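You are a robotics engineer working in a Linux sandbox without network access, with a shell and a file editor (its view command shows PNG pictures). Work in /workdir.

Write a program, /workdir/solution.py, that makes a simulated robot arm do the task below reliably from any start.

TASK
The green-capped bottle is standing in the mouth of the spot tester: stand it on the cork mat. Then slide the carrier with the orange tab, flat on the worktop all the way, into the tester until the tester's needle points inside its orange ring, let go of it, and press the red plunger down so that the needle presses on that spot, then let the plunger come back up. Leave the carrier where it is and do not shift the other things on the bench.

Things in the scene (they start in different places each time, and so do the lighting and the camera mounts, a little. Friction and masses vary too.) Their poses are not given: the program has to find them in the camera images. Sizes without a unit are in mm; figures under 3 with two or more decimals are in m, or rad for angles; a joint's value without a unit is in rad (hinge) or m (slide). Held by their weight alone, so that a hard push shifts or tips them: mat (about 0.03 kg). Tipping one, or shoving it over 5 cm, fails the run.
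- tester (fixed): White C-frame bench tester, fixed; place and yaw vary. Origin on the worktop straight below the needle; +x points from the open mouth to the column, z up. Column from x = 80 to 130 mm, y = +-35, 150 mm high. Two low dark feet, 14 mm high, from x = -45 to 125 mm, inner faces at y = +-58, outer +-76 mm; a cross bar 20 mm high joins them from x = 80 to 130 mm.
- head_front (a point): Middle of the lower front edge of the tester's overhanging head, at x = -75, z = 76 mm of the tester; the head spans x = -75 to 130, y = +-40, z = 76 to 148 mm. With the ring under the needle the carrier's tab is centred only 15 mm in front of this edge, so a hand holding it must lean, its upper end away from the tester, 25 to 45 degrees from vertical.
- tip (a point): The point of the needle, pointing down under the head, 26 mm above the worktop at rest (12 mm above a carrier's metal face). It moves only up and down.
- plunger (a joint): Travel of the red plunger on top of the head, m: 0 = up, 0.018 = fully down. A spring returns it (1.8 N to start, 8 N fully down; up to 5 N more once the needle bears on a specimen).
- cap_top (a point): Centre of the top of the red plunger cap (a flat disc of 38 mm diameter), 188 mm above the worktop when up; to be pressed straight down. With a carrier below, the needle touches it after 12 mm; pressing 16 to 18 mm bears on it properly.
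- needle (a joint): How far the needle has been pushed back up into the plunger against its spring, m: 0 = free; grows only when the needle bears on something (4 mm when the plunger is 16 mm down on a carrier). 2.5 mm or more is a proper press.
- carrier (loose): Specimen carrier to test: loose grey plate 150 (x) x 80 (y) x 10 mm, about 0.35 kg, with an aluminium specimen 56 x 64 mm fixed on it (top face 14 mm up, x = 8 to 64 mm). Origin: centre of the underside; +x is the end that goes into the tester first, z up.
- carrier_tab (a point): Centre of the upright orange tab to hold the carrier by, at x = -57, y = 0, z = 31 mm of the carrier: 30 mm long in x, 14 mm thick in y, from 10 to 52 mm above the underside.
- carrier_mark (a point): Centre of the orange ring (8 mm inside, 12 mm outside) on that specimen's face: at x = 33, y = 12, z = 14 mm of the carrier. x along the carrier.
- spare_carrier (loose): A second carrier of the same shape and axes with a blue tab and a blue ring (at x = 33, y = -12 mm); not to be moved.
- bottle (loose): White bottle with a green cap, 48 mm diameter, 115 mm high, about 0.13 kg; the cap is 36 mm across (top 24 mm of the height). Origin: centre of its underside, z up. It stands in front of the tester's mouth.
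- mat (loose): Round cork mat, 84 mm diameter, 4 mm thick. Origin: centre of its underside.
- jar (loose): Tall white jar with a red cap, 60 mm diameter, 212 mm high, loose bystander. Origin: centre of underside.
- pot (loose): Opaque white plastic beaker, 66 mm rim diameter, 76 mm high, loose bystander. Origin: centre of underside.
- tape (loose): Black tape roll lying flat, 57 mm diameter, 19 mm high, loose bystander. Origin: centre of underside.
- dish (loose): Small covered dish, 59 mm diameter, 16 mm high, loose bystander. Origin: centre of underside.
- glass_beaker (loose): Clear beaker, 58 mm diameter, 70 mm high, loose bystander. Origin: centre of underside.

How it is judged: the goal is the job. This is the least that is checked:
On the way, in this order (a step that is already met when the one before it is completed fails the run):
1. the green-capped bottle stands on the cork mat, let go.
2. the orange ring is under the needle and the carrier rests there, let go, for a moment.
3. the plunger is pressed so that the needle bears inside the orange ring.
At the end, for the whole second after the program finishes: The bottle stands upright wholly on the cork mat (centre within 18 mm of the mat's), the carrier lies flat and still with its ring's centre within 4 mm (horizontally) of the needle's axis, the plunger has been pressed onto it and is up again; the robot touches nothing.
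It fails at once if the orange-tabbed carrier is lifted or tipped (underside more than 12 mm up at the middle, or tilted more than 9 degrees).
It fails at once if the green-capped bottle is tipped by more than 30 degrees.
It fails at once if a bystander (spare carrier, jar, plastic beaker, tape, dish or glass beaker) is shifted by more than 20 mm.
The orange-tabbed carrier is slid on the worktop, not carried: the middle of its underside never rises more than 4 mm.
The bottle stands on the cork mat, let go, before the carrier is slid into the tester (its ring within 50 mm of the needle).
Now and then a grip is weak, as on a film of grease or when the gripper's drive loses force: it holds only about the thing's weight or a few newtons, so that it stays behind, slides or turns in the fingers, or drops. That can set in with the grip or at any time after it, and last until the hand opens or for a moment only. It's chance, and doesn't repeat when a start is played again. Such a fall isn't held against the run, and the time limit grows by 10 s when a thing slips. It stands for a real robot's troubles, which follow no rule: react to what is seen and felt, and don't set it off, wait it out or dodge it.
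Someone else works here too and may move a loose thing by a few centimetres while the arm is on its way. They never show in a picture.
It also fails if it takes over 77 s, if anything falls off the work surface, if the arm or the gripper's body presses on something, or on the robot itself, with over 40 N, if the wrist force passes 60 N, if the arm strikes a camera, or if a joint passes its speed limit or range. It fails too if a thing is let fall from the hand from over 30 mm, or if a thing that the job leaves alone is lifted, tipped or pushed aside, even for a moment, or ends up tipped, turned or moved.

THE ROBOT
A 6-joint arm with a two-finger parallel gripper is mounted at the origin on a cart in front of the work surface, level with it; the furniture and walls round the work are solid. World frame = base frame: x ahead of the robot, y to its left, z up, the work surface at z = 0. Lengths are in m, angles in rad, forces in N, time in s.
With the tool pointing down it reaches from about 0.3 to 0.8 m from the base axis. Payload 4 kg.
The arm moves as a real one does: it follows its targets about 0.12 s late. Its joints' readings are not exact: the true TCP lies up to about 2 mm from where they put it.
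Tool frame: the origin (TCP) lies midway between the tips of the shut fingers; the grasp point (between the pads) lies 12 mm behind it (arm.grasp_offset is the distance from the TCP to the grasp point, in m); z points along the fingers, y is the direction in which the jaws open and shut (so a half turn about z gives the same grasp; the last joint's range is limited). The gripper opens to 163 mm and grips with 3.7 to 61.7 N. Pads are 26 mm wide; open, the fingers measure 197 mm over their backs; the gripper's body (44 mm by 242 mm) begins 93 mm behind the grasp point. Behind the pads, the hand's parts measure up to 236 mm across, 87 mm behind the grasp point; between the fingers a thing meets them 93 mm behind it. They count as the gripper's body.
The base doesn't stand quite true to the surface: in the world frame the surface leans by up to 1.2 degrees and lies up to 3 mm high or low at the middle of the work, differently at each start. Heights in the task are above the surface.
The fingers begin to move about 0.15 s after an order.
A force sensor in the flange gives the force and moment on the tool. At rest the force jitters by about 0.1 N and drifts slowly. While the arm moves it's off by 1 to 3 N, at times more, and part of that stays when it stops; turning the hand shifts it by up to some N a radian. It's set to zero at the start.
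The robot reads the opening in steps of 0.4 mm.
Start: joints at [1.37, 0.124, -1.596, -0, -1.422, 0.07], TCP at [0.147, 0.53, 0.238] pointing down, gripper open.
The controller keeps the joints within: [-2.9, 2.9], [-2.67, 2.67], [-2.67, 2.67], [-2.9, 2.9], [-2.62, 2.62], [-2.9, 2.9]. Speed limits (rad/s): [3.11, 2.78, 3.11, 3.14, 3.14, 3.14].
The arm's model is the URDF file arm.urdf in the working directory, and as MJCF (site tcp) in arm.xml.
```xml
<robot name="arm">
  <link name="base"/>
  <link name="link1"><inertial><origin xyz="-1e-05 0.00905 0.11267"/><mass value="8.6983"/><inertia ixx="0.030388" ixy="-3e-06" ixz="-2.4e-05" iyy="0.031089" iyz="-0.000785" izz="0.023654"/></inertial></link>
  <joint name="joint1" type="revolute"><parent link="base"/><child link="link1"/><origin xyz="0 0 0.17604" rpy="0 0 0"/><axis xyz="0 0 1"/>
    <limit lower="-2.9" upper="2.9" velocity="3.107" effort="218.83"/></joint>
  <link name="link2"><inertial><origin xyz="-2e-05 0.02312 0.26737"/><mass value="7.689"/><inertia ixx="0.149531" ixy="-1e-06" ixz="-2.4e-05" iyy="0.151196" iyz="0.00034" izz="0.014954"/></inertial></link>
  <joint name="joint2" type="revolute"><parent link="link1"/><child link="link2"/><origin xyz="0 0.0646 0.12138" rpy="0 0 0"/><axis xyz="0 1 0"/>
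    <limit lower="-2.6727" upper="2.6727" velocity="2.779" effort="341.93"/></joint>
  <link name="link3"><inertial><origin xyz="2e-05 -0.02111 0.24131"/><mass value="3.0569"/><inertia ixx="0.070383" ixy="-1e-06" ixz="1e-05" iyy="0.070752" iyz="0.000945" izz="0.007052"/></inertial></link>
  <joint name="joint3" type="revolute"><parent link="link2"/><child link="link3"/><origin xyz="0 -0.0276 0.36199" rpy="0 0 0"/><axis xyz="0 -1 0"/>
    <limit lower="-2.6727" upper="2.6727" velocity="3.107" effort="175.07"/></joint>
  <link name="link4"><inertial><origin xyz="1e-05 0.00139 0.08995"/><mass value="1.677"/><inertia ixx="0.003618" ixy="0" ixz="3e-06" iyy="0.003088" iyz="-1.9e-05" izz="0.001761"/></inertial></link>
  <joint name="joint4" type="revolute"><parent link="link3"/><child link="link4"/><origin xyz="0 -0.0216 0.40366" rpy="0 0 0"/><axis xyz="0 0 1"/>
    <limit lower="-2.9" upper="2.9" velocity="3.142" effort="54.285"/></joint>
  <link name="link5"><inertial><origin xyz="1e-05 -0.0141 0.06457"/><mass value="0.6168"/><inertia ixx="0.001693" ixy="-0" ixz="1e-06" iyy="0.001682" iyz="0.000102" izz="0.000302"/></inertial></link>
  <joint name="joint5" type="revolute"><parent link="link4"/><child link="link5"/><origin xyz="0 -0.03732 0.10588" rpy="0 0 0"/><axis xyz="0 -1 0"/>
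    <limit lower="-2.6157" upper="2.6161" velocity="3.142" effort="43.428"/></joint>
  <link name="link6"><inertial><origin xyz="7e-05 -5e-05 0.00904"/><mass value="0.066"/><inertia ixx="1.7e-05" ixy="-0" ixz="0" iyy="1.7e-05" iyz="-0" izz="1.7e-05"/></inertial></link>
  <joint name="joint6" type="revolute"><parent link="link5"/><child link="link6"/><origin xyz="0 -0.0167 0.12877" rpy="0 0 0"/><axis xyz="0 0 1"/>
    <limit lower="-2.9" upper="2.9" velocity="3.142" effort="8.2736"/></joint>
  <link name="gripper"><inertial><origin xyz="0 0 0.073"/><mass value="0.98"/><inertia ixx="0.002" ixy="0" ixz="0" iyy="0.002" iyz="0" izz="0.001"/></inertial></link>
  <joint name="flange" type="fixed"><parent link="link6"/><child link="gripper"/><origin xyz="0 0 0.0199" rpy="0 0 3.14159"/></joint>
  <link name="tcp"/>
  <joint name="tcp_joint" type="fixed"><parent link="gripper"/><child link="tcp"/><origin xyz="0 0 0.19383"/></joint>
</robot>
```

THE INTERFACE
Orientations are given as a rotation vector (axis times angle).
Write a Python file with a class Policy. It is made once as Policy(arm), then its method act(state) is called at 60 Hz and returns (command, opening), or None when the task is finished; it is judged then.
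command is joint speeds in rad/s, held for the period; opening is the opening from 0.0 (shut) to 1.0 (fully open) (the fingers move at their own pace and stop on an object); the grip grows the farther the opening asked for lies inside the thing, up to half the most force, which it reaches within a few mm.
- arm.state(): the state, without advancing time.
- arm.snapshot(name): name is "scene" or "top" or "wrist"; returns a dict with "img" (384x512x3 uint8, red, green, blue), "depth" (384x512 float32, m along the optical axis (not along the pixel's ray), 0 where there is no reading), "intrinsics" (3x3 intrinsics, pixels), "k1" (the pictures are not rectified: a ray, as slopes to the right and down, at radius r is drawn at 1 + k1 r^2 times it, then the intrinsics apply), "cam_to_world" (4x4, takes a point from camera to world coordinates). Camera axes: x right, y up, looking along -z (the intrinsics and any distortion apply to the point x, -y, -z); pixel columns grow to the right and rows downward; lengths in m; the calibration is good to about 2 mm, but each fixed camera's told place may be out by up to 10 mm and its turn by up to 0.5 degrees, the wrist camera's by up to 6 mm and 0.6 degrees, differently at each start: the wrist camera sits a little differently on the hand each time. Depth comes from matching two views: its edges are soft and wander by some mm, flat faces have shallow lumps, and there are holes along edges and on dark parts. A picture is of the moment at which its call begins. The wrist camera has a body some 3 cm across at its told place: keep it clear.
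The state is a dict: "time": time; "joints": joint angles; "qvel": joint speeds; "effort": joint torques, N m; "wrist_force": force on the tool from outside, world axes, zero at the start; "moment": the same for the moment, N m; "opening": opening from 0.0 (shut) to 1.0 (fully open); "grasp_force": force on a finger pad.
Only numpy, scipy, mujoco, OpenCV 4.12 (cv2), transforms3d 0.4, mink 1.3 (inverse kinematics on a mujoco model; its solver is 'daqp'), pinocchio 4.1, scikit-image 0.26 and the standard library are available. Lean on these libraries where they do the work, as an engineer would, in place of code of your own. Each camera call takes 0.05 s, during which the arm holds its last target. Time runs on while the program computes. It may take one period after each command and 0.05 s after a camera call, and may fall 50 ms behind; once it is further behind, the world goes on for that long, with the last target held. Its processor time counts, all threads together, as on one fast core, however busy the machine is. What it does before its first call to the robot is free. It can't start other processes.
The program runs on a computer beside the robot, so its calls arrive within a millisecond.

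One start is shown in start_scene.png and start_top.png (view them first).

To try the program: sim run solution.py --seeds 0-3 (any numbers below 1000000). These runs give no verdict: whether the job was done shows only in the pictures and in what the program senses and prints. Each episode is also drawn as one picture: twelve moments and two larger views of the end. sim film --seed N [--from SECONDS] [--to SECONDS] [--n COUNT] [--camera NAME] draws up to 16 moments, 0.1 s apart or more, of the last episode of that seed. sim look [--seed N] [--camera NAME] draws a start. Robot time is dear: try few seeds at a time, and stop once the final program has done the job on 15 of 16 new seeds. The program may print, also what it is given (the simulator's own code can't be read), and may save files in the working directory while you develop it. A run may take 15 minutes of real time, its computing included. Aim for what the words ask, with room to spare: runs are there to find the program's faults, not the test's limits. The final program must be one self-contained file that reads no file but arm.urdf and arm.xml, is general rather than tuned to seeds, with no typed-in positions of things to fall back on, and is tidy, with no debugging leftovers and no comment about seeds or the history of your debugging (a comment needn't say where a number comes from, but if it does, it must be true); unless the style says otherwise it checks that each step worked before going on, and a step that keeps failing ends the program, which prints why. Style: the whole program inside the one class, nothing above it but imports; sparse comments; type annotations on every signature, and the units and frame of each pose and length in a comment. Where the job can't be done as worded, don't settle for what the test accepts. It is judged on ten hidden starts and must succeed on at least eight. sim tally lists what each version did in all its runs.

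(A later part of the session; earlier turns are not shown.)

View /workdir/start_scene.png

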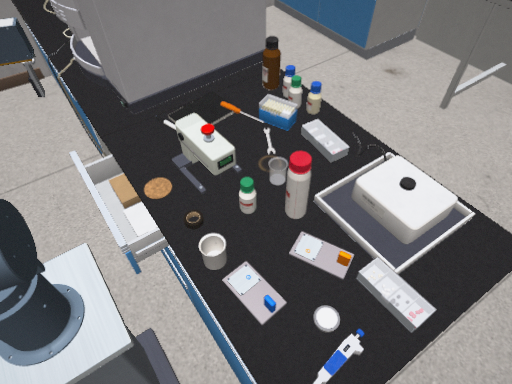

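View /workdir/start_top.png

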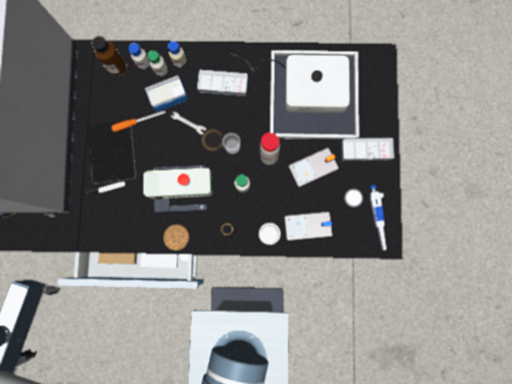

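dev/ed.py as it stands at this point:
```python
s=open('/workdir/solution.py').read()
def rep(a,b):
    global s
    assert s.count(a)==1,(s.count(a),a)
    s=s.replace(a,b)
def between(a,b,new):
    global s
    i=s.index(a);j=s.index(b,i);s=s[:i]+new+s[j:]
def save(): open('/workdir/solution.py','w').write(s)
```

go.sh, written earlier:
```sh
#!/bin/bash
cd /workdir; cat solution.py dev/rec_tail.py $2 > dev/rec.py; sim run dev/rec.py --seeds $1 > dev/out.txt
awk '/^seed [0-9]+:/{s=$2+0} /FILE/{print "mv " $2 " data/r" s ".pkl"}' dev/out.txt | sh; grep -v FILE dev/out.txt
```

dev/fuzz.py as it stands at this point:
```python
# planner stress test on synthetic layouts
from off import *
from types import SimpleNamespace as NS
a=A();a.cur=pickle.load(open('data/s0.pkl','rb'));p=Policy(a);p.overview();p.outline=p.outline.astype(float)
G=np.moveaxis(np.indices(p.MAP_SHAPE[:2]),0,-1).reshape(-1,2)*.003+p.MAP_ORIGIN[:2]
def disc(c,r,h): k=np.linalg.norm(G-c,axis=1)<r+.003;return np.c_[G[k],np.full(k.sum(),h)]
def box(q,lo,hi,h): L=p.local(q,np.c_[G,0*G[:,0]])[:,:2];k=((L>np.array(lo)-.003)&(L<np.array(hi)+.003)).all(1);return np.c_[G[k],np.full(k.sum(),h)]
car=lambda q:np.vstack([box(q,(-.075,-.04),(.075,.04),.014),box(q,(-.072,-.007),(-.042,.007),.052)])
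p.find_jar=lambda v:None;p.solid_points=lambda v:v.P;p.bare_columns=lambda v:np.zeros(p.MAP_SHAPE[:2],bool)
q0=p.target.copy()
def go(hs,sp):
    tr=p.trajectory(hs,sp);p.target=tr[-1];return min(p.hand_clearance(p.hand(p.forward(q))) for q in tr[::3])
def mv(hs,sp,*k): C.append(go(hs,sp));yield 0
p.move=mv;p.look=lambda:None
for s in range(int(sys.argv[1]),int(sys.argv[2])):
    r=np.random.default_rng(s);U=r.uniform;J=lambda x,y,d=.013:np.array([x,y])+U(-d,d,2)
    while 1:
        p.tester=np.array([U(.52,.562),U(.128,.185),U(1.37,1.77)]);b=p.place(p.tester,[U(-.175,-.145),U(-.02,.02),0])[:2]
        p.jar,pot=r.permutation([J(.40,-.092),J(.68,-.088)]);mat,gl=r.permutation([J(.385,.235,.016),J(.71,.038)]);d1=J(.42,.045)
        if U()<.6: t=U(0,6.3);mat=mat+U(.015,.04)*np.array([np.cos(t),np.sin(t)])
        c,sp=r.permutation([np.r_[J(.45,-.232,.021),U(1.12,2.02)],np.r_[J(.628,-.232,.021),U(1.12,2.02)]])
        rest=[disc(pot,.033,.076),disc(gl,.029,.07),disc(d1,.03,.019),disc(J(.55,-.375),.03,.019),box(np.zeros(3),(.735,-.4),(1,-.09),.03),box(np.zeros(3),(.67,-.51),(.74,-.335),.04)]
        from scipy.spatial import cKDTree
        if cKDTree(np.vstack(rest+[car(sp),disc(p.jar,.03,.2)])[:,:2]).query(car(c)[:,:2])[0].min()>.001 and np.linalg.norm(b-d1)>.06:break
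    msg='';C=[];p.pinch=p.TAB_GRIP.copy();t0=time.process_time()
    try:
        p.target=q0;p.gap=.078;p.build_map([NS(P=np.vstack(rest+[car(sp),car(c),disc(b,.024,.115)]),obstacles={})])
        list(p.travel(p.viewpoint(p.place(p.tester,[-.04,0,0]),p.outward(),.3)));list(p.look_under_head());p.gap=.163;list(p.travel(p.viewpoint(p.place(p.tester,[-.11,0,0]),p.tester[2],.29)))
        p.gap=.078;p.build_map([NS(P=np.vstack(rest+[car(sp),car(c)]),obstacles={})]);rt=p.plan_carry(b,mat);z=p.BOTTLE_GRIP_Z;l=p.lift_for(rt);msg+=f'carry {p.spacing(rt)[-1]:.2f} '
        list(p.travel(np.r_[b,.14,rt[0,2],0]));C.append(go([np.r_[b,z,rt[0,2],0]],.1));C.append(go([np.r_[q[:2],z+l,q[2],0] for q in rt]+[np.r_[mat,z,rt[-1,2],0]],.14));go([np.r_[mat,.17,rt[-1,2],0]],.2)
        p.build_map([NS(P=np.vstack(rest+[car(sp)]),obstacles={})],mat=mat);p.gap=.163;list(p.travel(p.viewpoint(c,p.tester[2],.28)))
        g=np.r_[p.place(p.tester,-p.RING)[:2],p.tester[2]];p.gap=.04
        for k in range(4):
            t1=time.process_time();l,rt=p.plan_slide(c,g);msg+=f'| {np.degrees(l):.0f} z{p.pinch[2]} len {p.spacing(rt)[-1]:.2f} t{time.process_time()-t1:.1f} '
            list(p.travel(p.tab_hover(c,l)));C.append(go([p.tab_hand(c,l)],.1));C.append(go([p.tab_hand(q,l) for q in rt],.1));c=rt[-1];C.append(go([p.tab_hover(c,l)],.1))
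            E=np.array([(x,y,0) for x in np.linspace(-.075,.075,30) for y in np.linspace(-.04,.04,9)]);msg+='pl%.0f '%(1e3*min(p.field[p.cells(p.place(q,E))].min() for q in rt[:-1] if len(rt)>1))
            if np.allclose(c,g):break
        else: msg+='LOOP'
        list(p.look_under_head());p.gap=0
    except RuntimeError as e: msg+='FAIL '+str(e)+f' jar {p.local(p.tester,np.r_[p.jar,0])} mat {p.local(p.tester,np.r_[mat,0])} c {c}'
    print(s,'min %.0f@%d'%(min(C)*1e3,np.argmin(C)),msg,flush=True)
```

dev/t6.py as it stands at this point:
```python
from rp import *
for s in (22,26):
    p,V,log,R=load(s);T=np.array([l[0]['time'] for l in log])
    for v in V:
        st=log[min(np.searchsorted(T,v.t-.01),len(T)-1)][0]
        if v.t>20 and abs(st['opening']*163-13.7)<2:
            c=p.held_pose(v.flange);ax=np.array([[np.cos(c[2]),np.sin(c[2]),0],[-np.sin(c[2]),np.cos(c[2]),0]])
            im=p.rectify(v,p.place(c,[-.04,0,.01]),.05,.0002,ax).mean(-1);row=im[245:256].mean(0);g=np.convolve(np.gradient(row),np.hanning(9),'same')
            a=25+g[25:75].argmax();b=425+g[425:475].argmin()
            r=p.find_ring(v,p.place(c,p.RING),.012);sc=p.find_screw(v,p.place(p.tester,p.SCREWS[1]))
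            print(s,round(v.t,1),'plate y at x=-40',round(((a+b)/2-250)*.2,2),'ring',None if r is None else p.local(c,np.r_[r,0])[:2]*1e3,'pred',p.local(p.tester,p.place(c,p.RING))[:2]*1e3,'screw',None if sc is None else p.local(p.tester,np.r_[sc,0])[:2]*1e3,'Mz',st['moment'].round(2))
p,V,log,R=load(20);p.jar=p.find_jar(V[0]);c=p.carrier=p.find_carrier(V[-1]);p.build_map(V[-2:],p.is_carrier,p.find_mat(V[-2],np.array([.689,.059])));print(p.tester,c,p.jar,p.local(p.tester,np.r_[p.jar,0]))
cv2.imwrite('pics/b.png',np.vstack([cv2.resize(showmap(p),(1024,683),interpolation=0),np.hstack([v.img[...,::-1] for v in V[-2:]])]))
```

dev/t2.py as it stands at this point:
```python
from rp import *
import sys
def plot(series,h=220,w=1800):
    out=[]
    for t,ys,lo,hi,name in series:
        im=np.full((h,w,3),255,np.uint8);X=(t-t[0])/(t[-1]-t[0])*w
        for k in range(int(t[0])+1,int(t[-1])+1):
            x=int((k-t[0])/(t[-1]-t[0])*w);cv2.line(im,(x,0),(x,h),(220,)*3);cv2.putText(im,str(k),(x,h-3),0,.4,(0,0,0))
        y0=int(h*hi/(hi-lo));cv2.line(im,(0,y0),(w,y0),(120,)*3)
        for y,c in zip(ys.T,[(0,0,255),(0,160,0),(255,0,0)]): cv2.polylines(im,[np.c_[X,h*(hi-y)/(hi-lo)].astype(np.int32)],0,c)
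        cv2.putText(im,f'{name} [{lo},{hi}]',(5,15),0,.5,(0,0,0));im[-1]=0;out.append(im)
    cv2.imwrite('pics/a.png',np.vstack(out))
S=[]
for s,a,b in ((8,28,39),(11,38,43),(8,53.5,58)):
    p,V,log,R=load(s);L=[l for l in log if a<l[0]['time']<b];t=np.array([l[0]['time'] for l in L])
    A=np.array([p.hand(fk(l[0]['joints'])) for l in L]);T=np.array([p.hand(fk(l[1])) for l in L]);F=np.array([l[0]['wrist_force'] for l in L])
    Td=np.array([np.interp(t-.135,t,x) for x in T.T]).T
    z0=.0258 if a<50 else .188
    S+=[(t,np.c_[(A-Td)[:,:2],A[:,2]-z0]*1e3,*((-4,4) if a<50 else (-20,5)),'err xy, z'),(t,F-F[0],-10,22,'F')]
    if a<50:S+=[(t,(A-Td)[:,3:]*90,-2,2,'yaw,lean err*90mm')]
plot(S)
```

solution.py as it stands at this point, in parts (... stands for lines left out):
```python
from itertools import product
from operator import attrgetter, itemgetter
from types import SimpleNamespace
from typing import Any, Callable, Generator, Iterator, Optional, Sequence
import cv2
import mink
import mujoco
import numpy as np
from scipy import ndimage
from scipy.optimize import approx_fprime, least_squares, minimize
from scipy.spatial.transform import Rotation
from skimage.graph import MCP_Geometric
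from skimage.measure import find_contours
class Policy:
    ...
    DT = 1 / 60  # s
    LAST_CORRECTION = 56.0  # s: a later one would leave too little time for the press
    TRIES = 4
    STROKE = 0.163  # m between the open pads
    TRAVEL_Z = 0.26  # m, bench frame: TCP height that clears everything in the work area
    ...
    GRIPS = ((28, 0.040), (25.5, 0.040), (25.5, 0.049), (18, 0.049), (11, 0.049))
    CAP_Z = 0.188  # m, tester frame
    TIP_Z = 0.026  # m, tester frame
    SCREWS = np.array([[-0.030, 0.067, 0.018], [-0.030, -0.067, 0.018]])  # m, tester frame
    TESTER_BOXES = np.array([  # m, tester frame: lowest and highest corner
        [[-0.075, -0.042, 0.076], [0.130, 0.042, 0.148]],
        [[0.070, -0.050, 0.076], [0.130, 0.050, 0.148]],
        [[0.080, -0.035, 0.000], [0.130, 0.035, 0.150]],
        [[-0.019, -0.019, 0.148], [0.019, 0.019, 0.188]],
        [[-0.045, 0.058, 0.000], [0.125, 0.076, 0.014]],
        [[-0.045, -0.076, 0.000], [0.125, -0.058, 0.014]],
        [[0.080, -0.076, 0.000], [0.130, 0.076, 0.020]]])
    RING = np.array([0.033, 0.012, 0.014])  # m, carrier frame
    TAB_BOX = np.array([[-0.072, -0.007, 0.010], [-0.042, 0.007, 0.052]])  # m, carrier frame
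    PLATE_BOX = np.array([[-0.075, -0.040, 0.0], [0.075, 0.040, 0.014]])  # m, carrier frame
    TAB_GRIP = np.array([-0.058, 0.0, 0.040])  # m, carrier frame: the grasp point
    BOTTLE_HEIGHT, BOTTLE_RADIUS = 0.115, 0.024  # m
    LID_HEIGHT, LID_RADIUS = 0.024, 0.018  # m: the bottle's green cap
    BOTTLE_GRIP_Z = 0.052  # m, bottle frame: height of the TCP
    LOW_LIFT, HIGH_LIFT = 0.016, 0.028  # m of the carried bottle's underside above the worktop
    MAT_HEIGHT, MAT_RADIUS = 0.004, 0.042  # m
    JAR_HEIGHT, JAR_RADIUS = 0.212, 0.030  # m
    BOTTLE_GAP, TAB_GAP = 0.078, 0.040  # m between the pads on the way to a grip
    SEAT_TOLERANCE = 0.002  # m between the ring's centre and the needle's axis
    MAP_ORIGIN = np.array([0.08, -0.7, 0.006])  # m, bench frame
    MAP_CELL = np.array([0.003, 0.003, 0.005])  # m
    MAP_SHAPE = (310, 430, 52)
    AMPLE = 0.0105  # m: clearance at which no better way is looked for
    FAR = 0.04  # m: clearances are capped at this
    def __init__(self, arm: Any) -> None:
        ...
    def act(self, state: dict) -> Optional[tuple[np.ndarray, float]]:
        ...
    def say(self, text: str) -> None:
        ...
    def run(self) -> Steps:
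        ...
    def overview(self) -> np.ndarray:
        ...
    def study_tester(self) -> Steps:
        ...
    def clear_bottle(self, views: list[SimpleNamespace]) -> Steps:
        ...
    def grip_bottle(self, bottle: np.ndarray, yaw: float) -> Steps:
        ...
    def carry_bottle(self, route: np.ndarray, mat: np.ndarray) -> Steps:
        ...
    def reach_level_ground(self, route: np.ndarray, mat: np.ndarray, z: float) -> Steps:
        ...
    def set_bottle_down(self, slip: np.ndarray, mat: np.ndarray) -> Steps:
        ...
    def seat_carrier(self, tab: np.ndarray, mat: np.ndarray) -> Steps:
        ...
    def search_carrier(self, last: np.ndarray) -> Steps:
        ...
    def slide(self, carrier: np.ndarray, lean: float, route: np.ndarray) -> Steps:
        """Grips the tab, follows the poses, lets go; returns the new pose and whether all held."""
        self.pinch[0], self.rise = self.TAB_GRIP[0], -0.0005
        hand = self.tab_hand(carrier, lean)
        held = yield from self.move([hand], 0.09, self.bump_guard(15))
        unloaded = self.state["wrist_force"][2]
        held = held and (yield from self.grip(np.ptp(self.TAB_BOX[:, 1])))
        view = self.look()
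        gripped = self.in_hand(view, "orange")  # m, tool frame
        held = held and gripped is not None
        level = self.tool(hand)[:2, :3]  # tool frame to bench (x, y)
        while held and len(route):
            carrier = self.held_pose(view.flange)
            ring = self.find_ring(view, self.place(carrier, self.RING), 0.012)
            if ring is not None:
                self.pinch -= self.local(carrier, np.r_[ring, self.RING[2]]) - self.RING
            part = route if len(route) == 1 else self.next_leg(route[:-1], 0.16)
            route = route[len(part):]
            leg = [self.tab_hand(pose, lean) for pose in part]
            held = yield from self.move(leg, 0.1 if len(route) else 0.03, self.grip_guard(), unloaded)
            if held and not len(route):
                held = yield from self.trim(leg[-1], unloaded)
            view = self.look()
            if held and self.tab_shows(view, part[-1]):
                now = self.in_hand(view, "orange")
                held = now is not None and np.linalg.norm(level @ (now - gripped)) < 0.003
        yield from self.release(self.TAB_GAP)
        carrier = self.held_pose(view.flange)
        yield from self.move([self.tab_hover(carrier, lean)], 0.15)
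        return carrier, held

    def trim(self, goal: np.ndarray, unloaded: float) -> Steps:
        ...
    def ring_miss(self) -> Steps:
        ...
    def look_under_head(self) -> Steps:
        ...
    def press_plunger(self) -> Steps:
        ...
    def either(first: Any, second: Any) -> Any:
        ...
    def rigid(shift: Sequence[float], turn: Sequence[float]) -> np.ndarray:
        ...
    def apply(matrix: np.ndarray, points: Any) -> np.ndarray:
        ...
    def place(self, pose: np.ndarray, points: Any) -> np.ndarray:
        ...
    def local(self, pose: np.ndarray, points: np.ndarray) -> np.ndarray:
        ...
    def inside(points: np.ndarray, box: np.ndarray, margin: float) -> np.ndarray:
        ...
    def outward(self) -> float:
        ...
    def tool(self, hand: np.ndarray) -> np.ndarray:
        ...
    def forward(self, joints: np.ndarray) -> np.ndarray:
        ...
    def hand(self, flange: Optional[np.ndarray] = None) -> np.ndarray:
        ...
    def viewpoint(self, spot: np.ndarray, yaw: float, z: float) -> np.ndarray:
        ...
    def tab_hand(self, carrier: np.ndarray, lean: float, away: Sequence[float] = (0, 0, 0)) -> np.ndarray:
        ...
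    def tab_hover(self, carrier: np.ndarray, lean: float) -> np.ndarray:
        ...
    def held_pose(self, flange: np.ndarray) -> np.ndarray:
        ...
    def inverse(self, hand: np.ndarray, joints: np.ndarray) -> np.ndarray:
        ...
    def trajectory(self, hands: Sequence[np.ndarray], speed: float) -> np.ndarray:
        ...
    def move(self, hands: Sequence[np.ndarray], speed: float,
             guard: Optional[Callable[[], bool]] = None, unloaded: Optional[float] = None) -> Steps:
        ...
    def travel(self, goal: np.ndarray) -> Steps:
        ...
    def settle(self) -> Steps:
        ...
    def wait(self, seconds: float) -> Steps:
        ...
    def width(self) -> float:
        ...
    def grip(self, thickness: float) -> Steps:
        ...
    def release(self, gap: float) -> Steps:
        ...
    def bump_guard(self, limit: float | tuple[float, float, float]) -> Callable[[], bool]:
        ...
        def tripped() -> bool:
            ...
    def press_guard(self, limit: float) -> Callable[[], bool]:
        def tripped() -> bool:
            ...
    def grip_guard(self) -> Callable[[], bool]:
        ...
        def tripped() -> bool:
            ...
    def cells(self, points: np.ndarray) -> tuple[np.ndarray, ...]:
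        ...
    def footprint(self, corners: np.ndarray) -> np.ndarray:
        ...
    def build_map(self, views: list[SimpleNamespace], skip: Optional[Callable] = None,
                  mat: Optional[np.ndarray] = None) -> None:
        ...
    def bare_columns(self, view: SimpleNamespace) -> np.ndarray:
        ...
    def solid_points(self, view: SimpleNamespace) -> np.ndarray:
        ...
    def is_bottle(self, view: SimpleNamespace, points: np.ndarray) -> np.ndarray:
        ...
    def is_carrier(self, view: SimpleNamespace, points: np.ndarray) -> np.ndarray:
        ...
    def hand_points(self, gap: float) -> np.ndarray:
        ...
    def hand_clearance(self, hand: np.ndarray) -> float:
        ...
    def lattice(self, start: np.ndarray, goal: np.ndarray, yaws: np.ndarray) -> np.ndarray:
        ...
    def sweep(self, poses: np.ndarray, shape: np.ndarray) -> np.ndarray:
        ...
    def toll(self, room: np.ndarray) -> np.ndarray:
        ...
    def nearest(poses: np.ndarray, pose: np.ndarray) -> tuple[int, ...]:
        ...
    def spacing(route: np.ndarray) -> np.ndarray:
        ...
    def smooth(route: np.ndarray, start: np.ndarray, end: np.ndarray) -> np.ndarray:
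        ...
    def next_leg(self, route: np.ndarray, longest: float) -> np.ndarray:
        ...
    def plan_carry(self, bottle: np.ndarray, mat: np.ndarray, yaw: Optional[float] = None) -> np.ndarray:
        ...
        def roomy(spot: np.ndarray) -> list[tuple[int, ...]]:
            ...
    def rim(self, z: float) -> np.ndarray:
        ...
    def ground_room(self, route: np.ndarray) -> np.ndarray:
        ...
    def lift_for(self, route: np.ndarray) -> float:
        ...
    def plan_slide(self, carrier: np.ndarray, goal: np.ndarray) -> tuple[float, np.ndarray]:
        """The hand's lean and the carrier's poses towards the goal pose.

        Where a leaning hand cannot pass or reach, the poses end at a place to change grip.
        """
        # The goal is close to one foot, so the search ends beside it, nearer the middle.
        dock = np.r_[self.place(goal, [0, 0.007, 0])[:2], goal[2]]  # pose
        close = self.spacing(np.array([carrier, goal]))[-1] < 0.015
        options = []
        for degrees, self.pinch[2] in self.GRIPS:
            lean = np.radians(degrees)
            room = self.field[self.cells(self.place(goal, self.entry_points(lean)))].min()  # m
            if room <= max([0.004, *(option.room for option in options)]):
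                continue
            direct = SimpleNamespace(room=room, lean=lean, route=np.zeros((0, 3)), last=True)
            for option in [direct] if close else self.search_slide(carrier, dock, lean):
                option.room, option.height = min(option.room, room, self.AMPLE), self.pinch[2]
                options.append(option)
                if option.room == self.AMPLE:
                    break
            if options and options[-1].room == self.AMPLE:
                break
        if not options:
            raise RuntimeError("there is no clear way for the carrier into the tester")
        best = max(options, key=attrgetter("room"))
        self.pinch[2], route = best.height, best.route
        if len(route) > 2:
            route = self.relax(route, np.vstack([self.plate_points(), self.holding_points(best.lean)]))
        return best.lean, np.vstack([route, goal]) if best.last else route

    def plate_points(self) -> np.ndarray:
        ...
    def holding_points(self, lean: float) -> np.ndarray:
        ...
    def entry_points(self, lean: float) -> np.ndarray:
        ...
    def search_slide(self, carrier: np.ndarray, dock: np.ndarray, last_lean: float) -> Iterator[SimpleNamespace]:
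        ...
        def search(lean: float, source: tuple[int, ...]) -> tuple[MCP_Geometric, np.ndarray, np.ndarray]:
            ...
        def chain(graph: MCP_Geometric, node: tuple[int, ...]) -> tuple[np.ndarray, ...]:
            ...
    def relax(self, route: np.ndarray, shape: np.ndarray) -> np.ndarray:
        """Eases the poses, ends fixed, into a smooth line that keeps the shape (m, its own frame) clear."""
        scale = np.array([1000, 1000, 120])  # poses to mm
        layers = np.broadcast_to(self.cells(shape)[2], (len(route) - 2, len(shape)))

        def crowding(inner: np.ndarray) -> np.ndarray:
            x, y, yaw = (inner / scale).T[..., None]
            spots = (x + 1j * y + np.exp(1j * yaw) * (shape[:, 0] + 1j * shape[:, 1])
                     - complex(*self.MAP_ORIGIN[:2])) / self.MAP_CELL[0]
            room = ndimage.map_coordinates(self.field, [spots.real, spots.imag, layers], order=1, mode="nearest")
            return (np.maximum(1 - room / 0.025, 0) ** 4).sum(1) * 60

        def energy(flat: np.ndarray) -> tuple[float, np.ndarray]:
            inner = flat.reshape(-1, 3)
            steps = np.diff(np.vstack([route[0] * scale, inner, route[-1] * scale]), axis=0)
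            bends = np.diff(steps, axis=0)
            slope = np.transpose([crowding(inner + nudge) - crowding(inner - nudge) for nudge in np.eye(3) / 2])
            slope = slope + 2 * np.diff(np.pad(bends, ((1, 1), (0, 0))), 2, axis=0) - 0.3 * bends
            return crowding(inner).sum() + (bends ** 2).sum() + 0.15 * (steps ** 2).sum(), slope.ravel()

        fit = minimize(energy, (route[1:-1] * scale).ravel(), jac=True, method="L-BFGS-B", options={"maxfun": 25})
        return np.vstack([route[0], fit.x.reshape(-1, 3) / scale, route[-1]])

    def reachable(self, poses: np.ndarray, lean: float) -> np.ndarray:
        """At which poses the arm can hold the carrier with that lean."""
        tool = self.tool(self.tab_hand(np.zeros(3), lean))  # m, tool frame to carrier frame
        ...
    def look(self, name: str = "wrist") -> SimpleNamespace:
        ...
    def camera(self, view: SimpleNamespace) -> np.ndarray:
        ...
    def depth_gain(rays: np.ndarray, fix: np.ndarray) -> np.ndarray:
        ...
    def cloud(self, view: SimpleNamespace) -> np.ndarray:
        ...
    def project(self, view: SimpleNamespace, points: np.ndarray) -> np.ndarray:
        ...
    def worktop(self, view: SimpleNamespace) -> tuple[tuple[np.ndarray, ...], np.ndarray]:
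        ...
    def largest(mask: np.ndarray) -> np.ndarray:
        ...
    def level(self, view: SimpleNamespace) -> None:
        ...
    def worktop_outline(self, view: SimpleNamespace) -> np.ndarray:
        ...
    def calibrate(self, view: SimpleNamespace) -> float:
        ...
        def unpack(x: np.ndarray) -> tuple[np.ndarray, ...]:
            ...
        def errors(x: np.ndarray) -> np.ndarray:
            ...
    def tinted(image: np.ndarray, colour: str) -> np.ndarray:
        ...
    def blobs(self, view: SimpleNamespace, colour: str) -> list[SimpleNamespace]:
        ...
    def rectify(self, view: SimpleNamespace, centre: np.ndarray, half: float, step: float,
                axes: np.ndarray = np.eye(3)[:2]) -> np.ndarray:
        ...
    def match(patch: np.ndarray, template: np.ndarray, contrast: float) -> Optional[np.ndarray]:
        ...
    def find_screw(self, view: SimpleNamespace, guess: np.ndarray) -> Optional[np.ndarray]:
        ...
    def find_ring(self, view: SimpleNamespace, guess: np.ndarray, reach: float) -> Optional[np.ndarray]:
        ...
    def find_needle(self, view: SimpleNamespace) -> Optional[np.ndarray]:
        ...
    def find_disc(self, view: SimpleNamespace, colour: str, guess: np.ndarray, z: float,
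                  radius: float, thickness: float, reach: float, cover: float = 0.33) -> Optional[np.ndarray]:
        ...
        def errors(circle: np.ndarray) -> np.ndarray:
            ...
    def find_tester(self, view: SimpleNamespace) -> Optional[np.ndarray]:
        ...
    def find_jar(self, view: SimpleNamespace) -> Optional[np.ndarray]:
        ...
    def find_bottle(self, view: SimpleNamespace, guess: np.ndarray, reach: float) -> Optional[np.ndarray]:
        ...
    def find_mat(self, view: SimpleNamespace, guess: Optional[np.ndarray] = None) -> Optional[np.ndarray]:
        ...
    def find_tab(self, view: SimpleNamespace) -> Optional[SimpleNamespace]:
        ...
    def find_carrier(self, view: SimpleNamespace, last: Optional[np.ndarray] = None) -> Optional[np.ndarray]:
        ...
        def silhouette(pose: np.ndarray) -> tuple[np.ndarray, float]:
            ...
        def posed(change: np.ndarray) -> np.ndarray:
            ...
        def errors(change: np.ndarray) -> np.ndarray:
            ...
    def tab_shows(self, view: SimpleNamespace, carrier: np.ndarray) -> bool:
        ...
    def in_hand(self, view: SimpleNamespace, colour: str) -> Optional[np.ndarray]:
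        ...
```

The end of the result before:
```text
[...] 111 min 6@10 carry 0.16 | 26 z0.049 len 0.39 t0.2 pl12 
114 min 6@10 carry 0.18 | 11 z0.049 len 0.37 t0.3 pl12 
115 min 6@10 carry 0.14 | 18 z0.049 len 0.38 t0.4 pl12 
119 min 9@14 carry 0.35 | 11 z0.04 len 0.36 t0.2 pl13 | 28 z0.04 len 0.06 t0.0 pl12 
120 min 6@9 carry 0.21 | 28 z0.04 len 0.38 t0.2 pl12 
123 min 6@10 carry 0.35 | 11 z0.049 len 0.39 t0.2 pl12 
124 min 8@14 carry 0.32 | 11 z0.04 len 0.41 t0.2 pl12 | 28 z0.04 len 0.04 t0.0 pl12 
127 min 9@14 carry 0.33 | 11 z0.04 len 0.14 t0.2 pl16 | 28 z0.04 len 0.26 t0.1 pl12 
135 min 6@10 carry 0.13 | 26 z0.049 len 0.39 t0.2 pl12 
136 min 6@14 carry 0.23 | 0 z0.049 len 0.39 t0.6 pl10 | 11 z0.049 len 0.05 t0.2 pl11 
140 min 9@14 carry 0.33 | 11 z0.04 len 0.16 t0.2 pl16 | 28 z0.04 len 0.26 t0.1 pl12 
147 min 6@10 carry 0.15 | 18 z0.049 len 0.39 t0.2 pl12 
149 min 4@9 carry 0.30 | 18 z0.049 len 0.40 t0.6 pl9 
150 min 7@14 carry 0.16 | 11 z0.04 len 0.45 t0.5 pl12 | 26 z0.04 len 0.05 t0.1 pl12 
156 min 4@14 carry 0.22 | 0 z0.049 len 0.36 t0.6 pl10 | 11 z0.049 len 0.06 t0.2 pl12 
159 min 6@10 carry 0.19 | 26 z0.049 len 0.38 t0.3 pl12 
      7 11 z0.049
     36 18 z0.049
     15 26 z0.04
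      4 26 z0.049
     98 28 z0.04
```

```bash
cd /workdir; python - <<'E'
s=open('dev/fuzz.py').read()
s=s.replace("for s in range(int(sys.argv[1]),int(sys.argv[2])):","""rl=p.relax
def relax(r,sh):
    o=rl(r,sh)
    for x in (r,o):
        f=np.array([p.field[p.cells(p.place(q,sh[61:]))] for q in x]);i,j=np.unravel_index(f.argmin(),f.shape);print('   ',(f.min(1)*1e3).astype(int)[-40:],sh[61+j])
    print((np.c_[p.local(p.tester,o)[:,:2]*1e3,np.degrees(o[:,2]-p.tester[2])]).round()[-30:].T)
    return o
p.relax=relax
for s in (74,37,21):""")
open('dev/fz2.py','w').write(s)
E
OMP_NUM_THREADS=1 python dev/fz2.py
```

```text
    [40 40 40 40 40 40 40 40 37 37 37 37 37 37 37 37 37 37 36 32 30 28 24 24 24 21 22 22 21 23 21 19 19 15 15  9  6  6 12 18] [-0.1564 -0.121   0.1953]
    [40 40 40 40 40 40 40 40 37 37 37 37 37 37 37 37 37 37 36 32 30 28 24 24 21 21 18 18 19 19 18 18 18 15 10  3  3  9 17 18] [-0.1564 -0.121   0.1953]
[[-199. -193. -187. -181. -175. -169. -162. -156. -150. -145. -139. -133. -128. -123. -119. -116. -113. -110. -107. -102.  -96.  -88.  -80.  -71.  -61.  -51.
   -43.  -38.  -35.  -33.]
 [  19.   20.   21.   22.   23.   23.   23.   23.   23.   24.   24.   23.   23.   23.   22.   22.   22.   21.   21.   20.   19.   18.   15.   13.   11.    8.
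     5.    2.   -1.   -5.]
 [ -19.  -20.  -22.  -23.  -24.  -25.  -25.  -25.  -25.  -25.  -25.  -24.  -24.  -23.  -22.  -21.  -21.  -20.  -20.  -19.  -19.  -18.  -17.  -16.  -14.  -11.
    -7.   -4.   -2.    0.]]
74 min 0@9 carry 0.17 | 26 z0.04 len 0.40 t0.3 pl9 
    [37 36 33 31 27 28 29 32 30 31 32 32 31 33 33 31 29 28 26 28 27 27 27 24 24 23 21 19 19 18 15 15 15 15  9  9 10 19 30 25] [-0.1631  0.121   0.1908]
    [34 30 27 26 26 28 29 30 30 27 25 25 25 27 29 29 28 28 26 25 24 24 24 24 21 22 23 24 21 21 19 18 15  9  4  8 15 24 31 25] [-0.1631  0.121   0.1908]
[[-203. -197. -191. -185. -179. -173. -167. -161. -155. -149. -144. -138. -132. -127. -122. -117. -113. -109. -105. -100.  -94.  -87.  -79.  -71.  -62.  -55.
   -49.  -43.  -38.  -33.]
 [ -16.  -19.  -21.  -23.  -25.  -26.  -26.  -26.  -26.  -25.  -25.  -24.  -24.  -23.  -23.  -22.  -22.  -21.  -20.  -19.  -18.  -16.  -14.  -11.   -9.   -6.
    -4.   -2.   -3.   -5.]
 [  17.   18.   19.   21.   22.   23.   24.   24.   24.   24.   24.   24.   23.   23.   22.   22.   21.   20.   20.   19.   18.   17.   15.   13.   11.    8.
     5.    3.    2.    0.]]
37 min 3@9 carry 0.27 | 28 z0.04 len 0.41 t0.2 pl12 
    [40 40 40 40 40 40 40 40 40 40 40 39 39 37 35 33 31 29 29 26 28 26 25 21 22 21 19 21 21 21 21 19 15 12  6  6 15 24 21 18] [-0.1353 -0.121   0.2158]
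    [40 40 40 40 40 40 40 40 40 39 39 39 36 36 33 33 29 27 26 23 25 23 22 18 19 19 21 19 19 19 19 17 14  8  3  8 18 24 22 18] [-0.1353 -0.121   0.2158]
[[-204. -198. -192. -186. -180. -174. -167. -161. -155. -149. -143. -137. -131. -126. -122. -119. -116. -112. -108. -103.  -96.  -89.  -80.  -72.  -63.  -56.
   -50.  -44.  -38.  -33.]
 [  21.   21.   22.   22.   23.   24.   24.   25.   26.   27.   28.   28.   28.   28.   27.   27.   26.   26.   25.   24.   23.   21.   18.   15.   12.    8.
     5.    2.   -1.   -5.]
 [ -27.  -28.  -28.  -29.  -29.  -29.  -30.  -30.  -30.  -30.  -30.  -30.  -30.  -29.  -29.  -28.  -28.  -27.  -27.  -26.  -25.  -23.  -21.  -18.  -14.  -10.
    -7.   -4.   -2.    0.]]
21 min 3@9 carry 0.20 | 18 z0.049 len 0.44 t0.6 pl7
```

```bash
cd /workdir; cat > dev/e7.py <<'E'
from ed import *
rep("self.relax(route, np.vstack([self.plate_points(), self.holding_points(best.lean)]))","self.relax(route, best.lean)")
between("    def relax(","        layers = ",'''    def relax(self, route: np.ndarray, lean: float) -> np.ndarray:
        """Eases the poses, ends fixed, into a smooth line that keeps plate and hand clear."""
        plate, hand = self.plate_points(), self.holding_points(lean)  # m, carrier frame
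        shape, weights = np.vstack([plate, hand]), np.repeat([80, 1500], [len(plate), len(hand)])
        scale = np.array([1000, 1000, 150])  # poses to mm
        along = self.spacing(route * [1, 1, 2.5])
        route = np.transpose([np.interp(np.linspace(0, along[-1], len(route) + 5), along, x) for x in route.T])
''')
rep("return (np.maximum(1 - room / 0.025, 0) ** 4).sum(1) * 60","return np.maximum(1 - room / 0.025, 0) ** 4 @ weights")
rep('{"maxfun": 25}','{"maxfun": 40}')
rep("""            held = yield from self.move(leg, 0.1 if len(route) else 0.03, self.grip_guard(), unloaded)
""","""            speed = 0.1 if min(map(self.hand_clearance, leg)) > 0.015 else 0.065  # m/s
            held = yield from self.move(leg, speed if len(route) else 0.03, self.grip_guard(), unloaded)
""")
save()
E
python dev/e7.py; sed -i 's/for q in rt\],.1));c=rt/for q in rt],.065));c=rt/' dev/fuzz.py
for i in 0 1 2 3; do OMP_NUM_THREADS=1 python dev/fuzz.py $((i*40)) $((i*40+40)) > dev/f$i.txt 2>&1 & done; wait; cat dev/f?.txt | wc -l; cat dev/f?.txt | grep -E "min [0-5]@|FAIL|LOOP|pl[0-4] |rror"; (dev/go.sh 20-20; dev/go.sh 30-35) | grep -v "inhand\|cal \[\|drawn\|printed\|the ring is"
```

```text
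160
13 min 4@12 carry 0.38 | 11 z0.04 len 0.42 t0.5 pl8 | 28 z0.04 len 0.04 t0.1 pl10 
21 min 7@10 carry 0.20 | 18 z0.049 len 0.44 t0.7 pl4 
27 min 7@10 carry 0.28 | 18 z0.049 len 0.43 t0.5 pl3 
54 min 5@12 carry 0.19 | 11 z0.04 len 0.39 t0.4 pl8 | 28 z0.04 len 0.05 t0.0 pl6 
156 min 4@14 carry 0.22 | 0 z0.049 len 0.36 t0.6 pl10 | 11 z0.049 len 0.06 t0.3 pl12 
seed 20: ran (50.59 s, 1.39 s of it while the program computed)
  peaks (forces smoothed over 0.04 s; joint_speed as a share of its limit): {'wrist_N': 20.14, 'joint_speed': 0.63}; upsets: ['mat was moved 26 mm at 3.1 s']
    [  6.1 s] carry [ 0.558 -0.008  1.926] -> [0.689 0.059 1.926] lift 0.016
    [ 16.4 s] the bottle stands 0.8 mm from the mat's centre
    [ 19.2 s] slide lean 0.45 [ 0.6215 -0.2505  1.3655] -> [0.5501 0.1207 1.5611]
    [ 33.7 s] needle [-0.1 -0.3] miss [-1.6  1.5] pinch [-57.5   0.3  40. ] rise -3.0
    [ 33.7 s] slide lean 0.45 [0.5517 0.1222 1.5611] -> [0.5517 0.1222 1.5611]
    [ 42.5 s] needle [-0.1 -0.3] miss [ 1.9 -0.2] pinch [-58.    0.3  40. ] rise -1.4
    [ 48.0 s] pressed 15.2 mm with 19.7 N
    [ 49.1 s] done
1 run
seed 30: ran (45.37 s, 1.28 s of it while the program computed)
  peaks (forces smoothed over 0.04 s; joint_speed as a share of its limit): {'wrist_N': 20.4, 'joint_speed': 0.63}
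    [  6.1 s] carry [0.521 0.001 0.884] -> [0.387 0.236 0.465] lift 0.028
    [ 18.7 s] the bottle stands 0.8 mm from the mat's centre
    [ 22.0 s] slide lean 0.45 [ 0.6425 -0.2363  1.7006] -> [0.5498 0.1194 1.586 ]
    [ 37.2 s] needle [-0.1 -0.1] miss [-0.3  1.7] pinch [-58.    0.5  49. ] rise -1.7
    [ 42.8 s] pressed 15.6 mm with 19.2 N
    [ 43.9 s] done
seed 31: ran (45.9 s, 1.4 s of it while the program computed)
  peaks (forces smoothed over 0.04 s; joint_speed as a share of its limit): {'wrist_N': 20.11, 'joint_speed': 0.63}; upsets: ['mat was moved 18 mm at 11.9 s']
    [  6.1 s] carry [ 0.575 -0.02   1.035] -> [0.383 0.212 0.826] lift 0.028
    [ 12.4 s] carry [0.466 0.028 0.834] -> [0.383 0.23  0.923] lift 0.028
    [ 19.6 s] the bottle stands 1.1 mm from the mat's centre
    [ 22.5 s] slide lean 0.31 [ 0.4648 -0.2404  2.0052] -> [0.5685 0.1012 1.5417]
    [ 37.4 s] needle [-0.1 -0. ] miss [-0.1  0.6] pinch [-58.6   0.   49. ] rise -0.6
    [ 43.3 s] pressed 16.9 mm with 18.7 N
    [ 44.4 s] done
seed 32: ran (43.06 s, 1.09 s of it while the program computed)
  peaks (forces smoothed over 0.04 s; joint_speed as a share of its limit): {'wrist_N': 20.25, 'joint_speed': 0.63}
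    [  5.9 s] carry [0.499 0.008 1.513] -> [0.711 0.049 1.513] lift 0.016
    [ 16.7 s] the bottle stands 0.9 mm from the mat's centre
    [ 19.4 s] slide lean 0.49 [ 0.6317 -0.2127  1.6092] -> [0.544  0.1258 1.4884]
    [ 34.8 s] needle [-0. -0.] miss [-0.1  0.8] pinch [-58.3   0.2  40. ] rise -0.6
    [ 40.5 s] pressed 15.9 mm with 18.7 N
    [ 41.6 s] done
seed 33: ran (52.67 s, 1.37 s of it while the program computed)
  peaks (forces smoothed over 0.04 s; joint_speed as a share of its limit): {'wrist_N': 19.91, 'joint_speed': 0.63}; upsets: ['mat was moved 18 mm at 3.3 s']
    [  6.1 s] carry [0.533 0.002 1.496] -> [0.727 0.035 1.496] lift 0.016
    [ 16.9 s] the bottle stands 0.7 mm from the mat's centre
    [ 19.9 s] slide lean 0.45 [ 0.4377 -0.2308  1.1654] -> [0.5519 0.1252 1.4624]
    [ 34.5 s] needle [-0.  -0.2] miss [-1.  2.] pinch [-58.3   0.3  40. ] rise -0.7
    [ 34.5 s] slide lean 0.45 [0.5541 0.126  1.4624] -> [0.5541 0.126  1.4624]
    [ 44.4 s] needle [-0.  -0.2] miss [ 1.3 -1.1] pinch [-58.    0.3  40. ] rise -1.3
    [ 50.1 s] pressed 15.6 mm with 18.3 N
    [ 51.2 s] done
seed 34: ran (44.08 s, 1.36 s of it while the program computed)
  peaks (forces smoothed over 0.04 s; joint_speed as a share of its limit): {'wrist_N': 16.25, 'joint_speed': 0.63}
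    [  6.0 s] carry [0.522 0.014 1.509] -> [0.707 0.038 1.509] lift 0.016
    [ 16.7 s] the bottle stands 1.2 mm from the mat's centre
    [ 19.5 s] slide lean 0.31 [ 0.6375 -0.2458  1.7328] -> [0.5432 0.142  1.61  ]
    [ 36.0 s] needle [ 0.  -0.1] miss [0.3 1.3] pinch [-58.1  -0.   49. ] rise -0.3
    [ 41.5 s] pressed 15.6 mm with 16.3 N
    [ 42.6 s] done
seed 35: ran (57.13 s, 1.45 s of it while the program computed)
  peaks (forces smoothed over 0.04 s; joint_speed as a share of its limit): {'wrist_N': 19.98, 'joint_speed': 0.63}; upsets: ['mat was moved 22 mm at 1.0 s']
    [  6.2 s] carry [ 0.589 -0.012  1.882] -> [0.389 0.217 0.626] lift 0.028
    [ 20.0 s] the bottle stands 1.6 mm from the mat's centre
    [ 23.1 s] slide lean 0.45 [ 0.6452 -0.2376  1.2711] -> [0.5567 0.1229 1.7141]
    [ 39.0 s] needle [-0.1 -0. ] miss [0.1 2.1] pinch [-58.2   0.6  40. ] rise -3.0
    [ 39.0 s] slide lean 0.49 [0.5581 0.1235 1.7141] -> [0.5581 0.1235 1.7141]
    [ 48.8 s] needle [-0.1 -0. ] miss [0.6 0.4] pinch [-58.    0.6  40. ] rise -1.7
    [ 54.5 s] pressed 16.1 mm with 18.9 N
    [ 55.7 s] done
6 run
```

```bash
cd /workdir; sed -i 's/for s in (22,26):/for s in (20,33,35):/; /^p,V,log,R=load(20)/,$d' dev/t6.py; sed -i 's/p,V,log,R=load(s);T=/p,V,log,R=load(s);p.pinch[1]=.0003;T=/' dev/t6.py; python dev/t6.py; sed -i 's/((8,28,39),(11,38,43),(8,53.5,58))/((20,22,31),(35,26,36),(20,37,40))/; s/z0=.0258/z0=.0296/' dev/t2.py; python dev/t2.py
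```

View /workdir/pics/a.png

```text
20 22.9 plate y at x=-40 0.5 ring [33.1848 12.1899] pred [-368.0227  -81.5792] screw None Mz [-0.38 -0.07 -0.01]
20 24.9 plate y at x=-40 0.5 ring [32.891  12.0793] pred [-257.5757  -20.2531] screw None Mz [-0.32  0.13  0.17]
20 27.1 plate y at x=-40 0.4 ring [32.4849 11.976 ] pred [-123.5168    9.8179] screw None Mz [-0.37  0.15  0.1 ]
20 29.1 plate y at x=-40 0.4 ring None pred [0.586  6.1566] screw None Mz [-0.1  -0.27 -0.14]
20 29.9 plate y at x=-40 0.5 ring None pred [ 0.4133 -0.073 ] screw None Mz [-0.52 -0.03  0.04]
20 38.1 plate y at x=-40 0.4 ring None pred [-1.672   0.6037] screw None Mz [-0.5  -0.08 -0.02]
20 38.8 plate y at x=-40 0.4 ring None pred [ 1.7407 -1.3295] screw [-29.7643 -66.9637] Mz [0.09 0.49 0.32]
33 23.5 plate y at x=-40 0.4 ring [33.3803 12.088 ] pred [-363.7238   63.9747] screw None Mz [-0.3   0.15  0.06]
33 25.4 plate y at x=-40 0.4 ring [33.319  12.0733] pred [-250.2755   14.9833] screw None Mz [-0.27  0.24  0.11]
33 27.4 plate y at x=-40 0.4 ring [33.2921 12.0221] pred [-122.2629    4.4086] screw None Mz [-0.36  0.03 -0.06]
33 29.4 plate y at x=-40 0.3 ring None pred [0.7276 5.415 ] screw None Mz [0.14 0.17 0.05]
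33 30.8 plate y at x=-40 0.4 ring None pred [-0.2725 -0.2046] screw None Mz [-0.47 -0.14 -0.17]
33 39.0 plate y at x=-40 0.3 ring None pred [-0.9821  0.0576] screw [-29.5966 -67.2467] Mz [-0.53  0.03  0.05]
33 40.6 plate y at x=-40 0.3 ring None pred [ 1.3359 -3.0168] screw [-29.4114 -66.6719] Mz [0.15 0.56 0.36]
35 26.9 plate y at x=-40 0.2 ring [33.2801 11.8157] pred [-367.3948  -52.0417] screw None Mz [-0.45 -0.04 -0.02]
35 28.9 plate y at x=-40 0.2 ring [33.2215 11.8413] pred [-252.8623    2.8039] screw None Mz [-0.19  0.13  0.2 ]
35 31.2 plate y at x=-40 0.2 ring [33.2129 11.7305] pred [-119.7648   10.4332] screw None Mz [-0.48  0.2   0.07]
35 33.5 plate y at x=-40 0.2 ring None pred [0.2778 6.1581] screw None Mz [-0.05 -0.15 -0.06]
35 35.2 plate y at x=-40 0.4 ring None pred [0.2228 0.861 ] screw None Mz [-0.82 -0.12  0.01]
35 43.4 plate y at x=-40 0.2 ring None pred [0.2063 0.8011] screw [-29.7464 -67.0282] Mz [-0.51 -0.11  0.02]
35 45.1 plate y at x=-40 0.2 ring None pred [ 0.4816 -1.2642] screw [-29.5464 -66.7355] Mz [-0.39 -0.46 -0.26]
```

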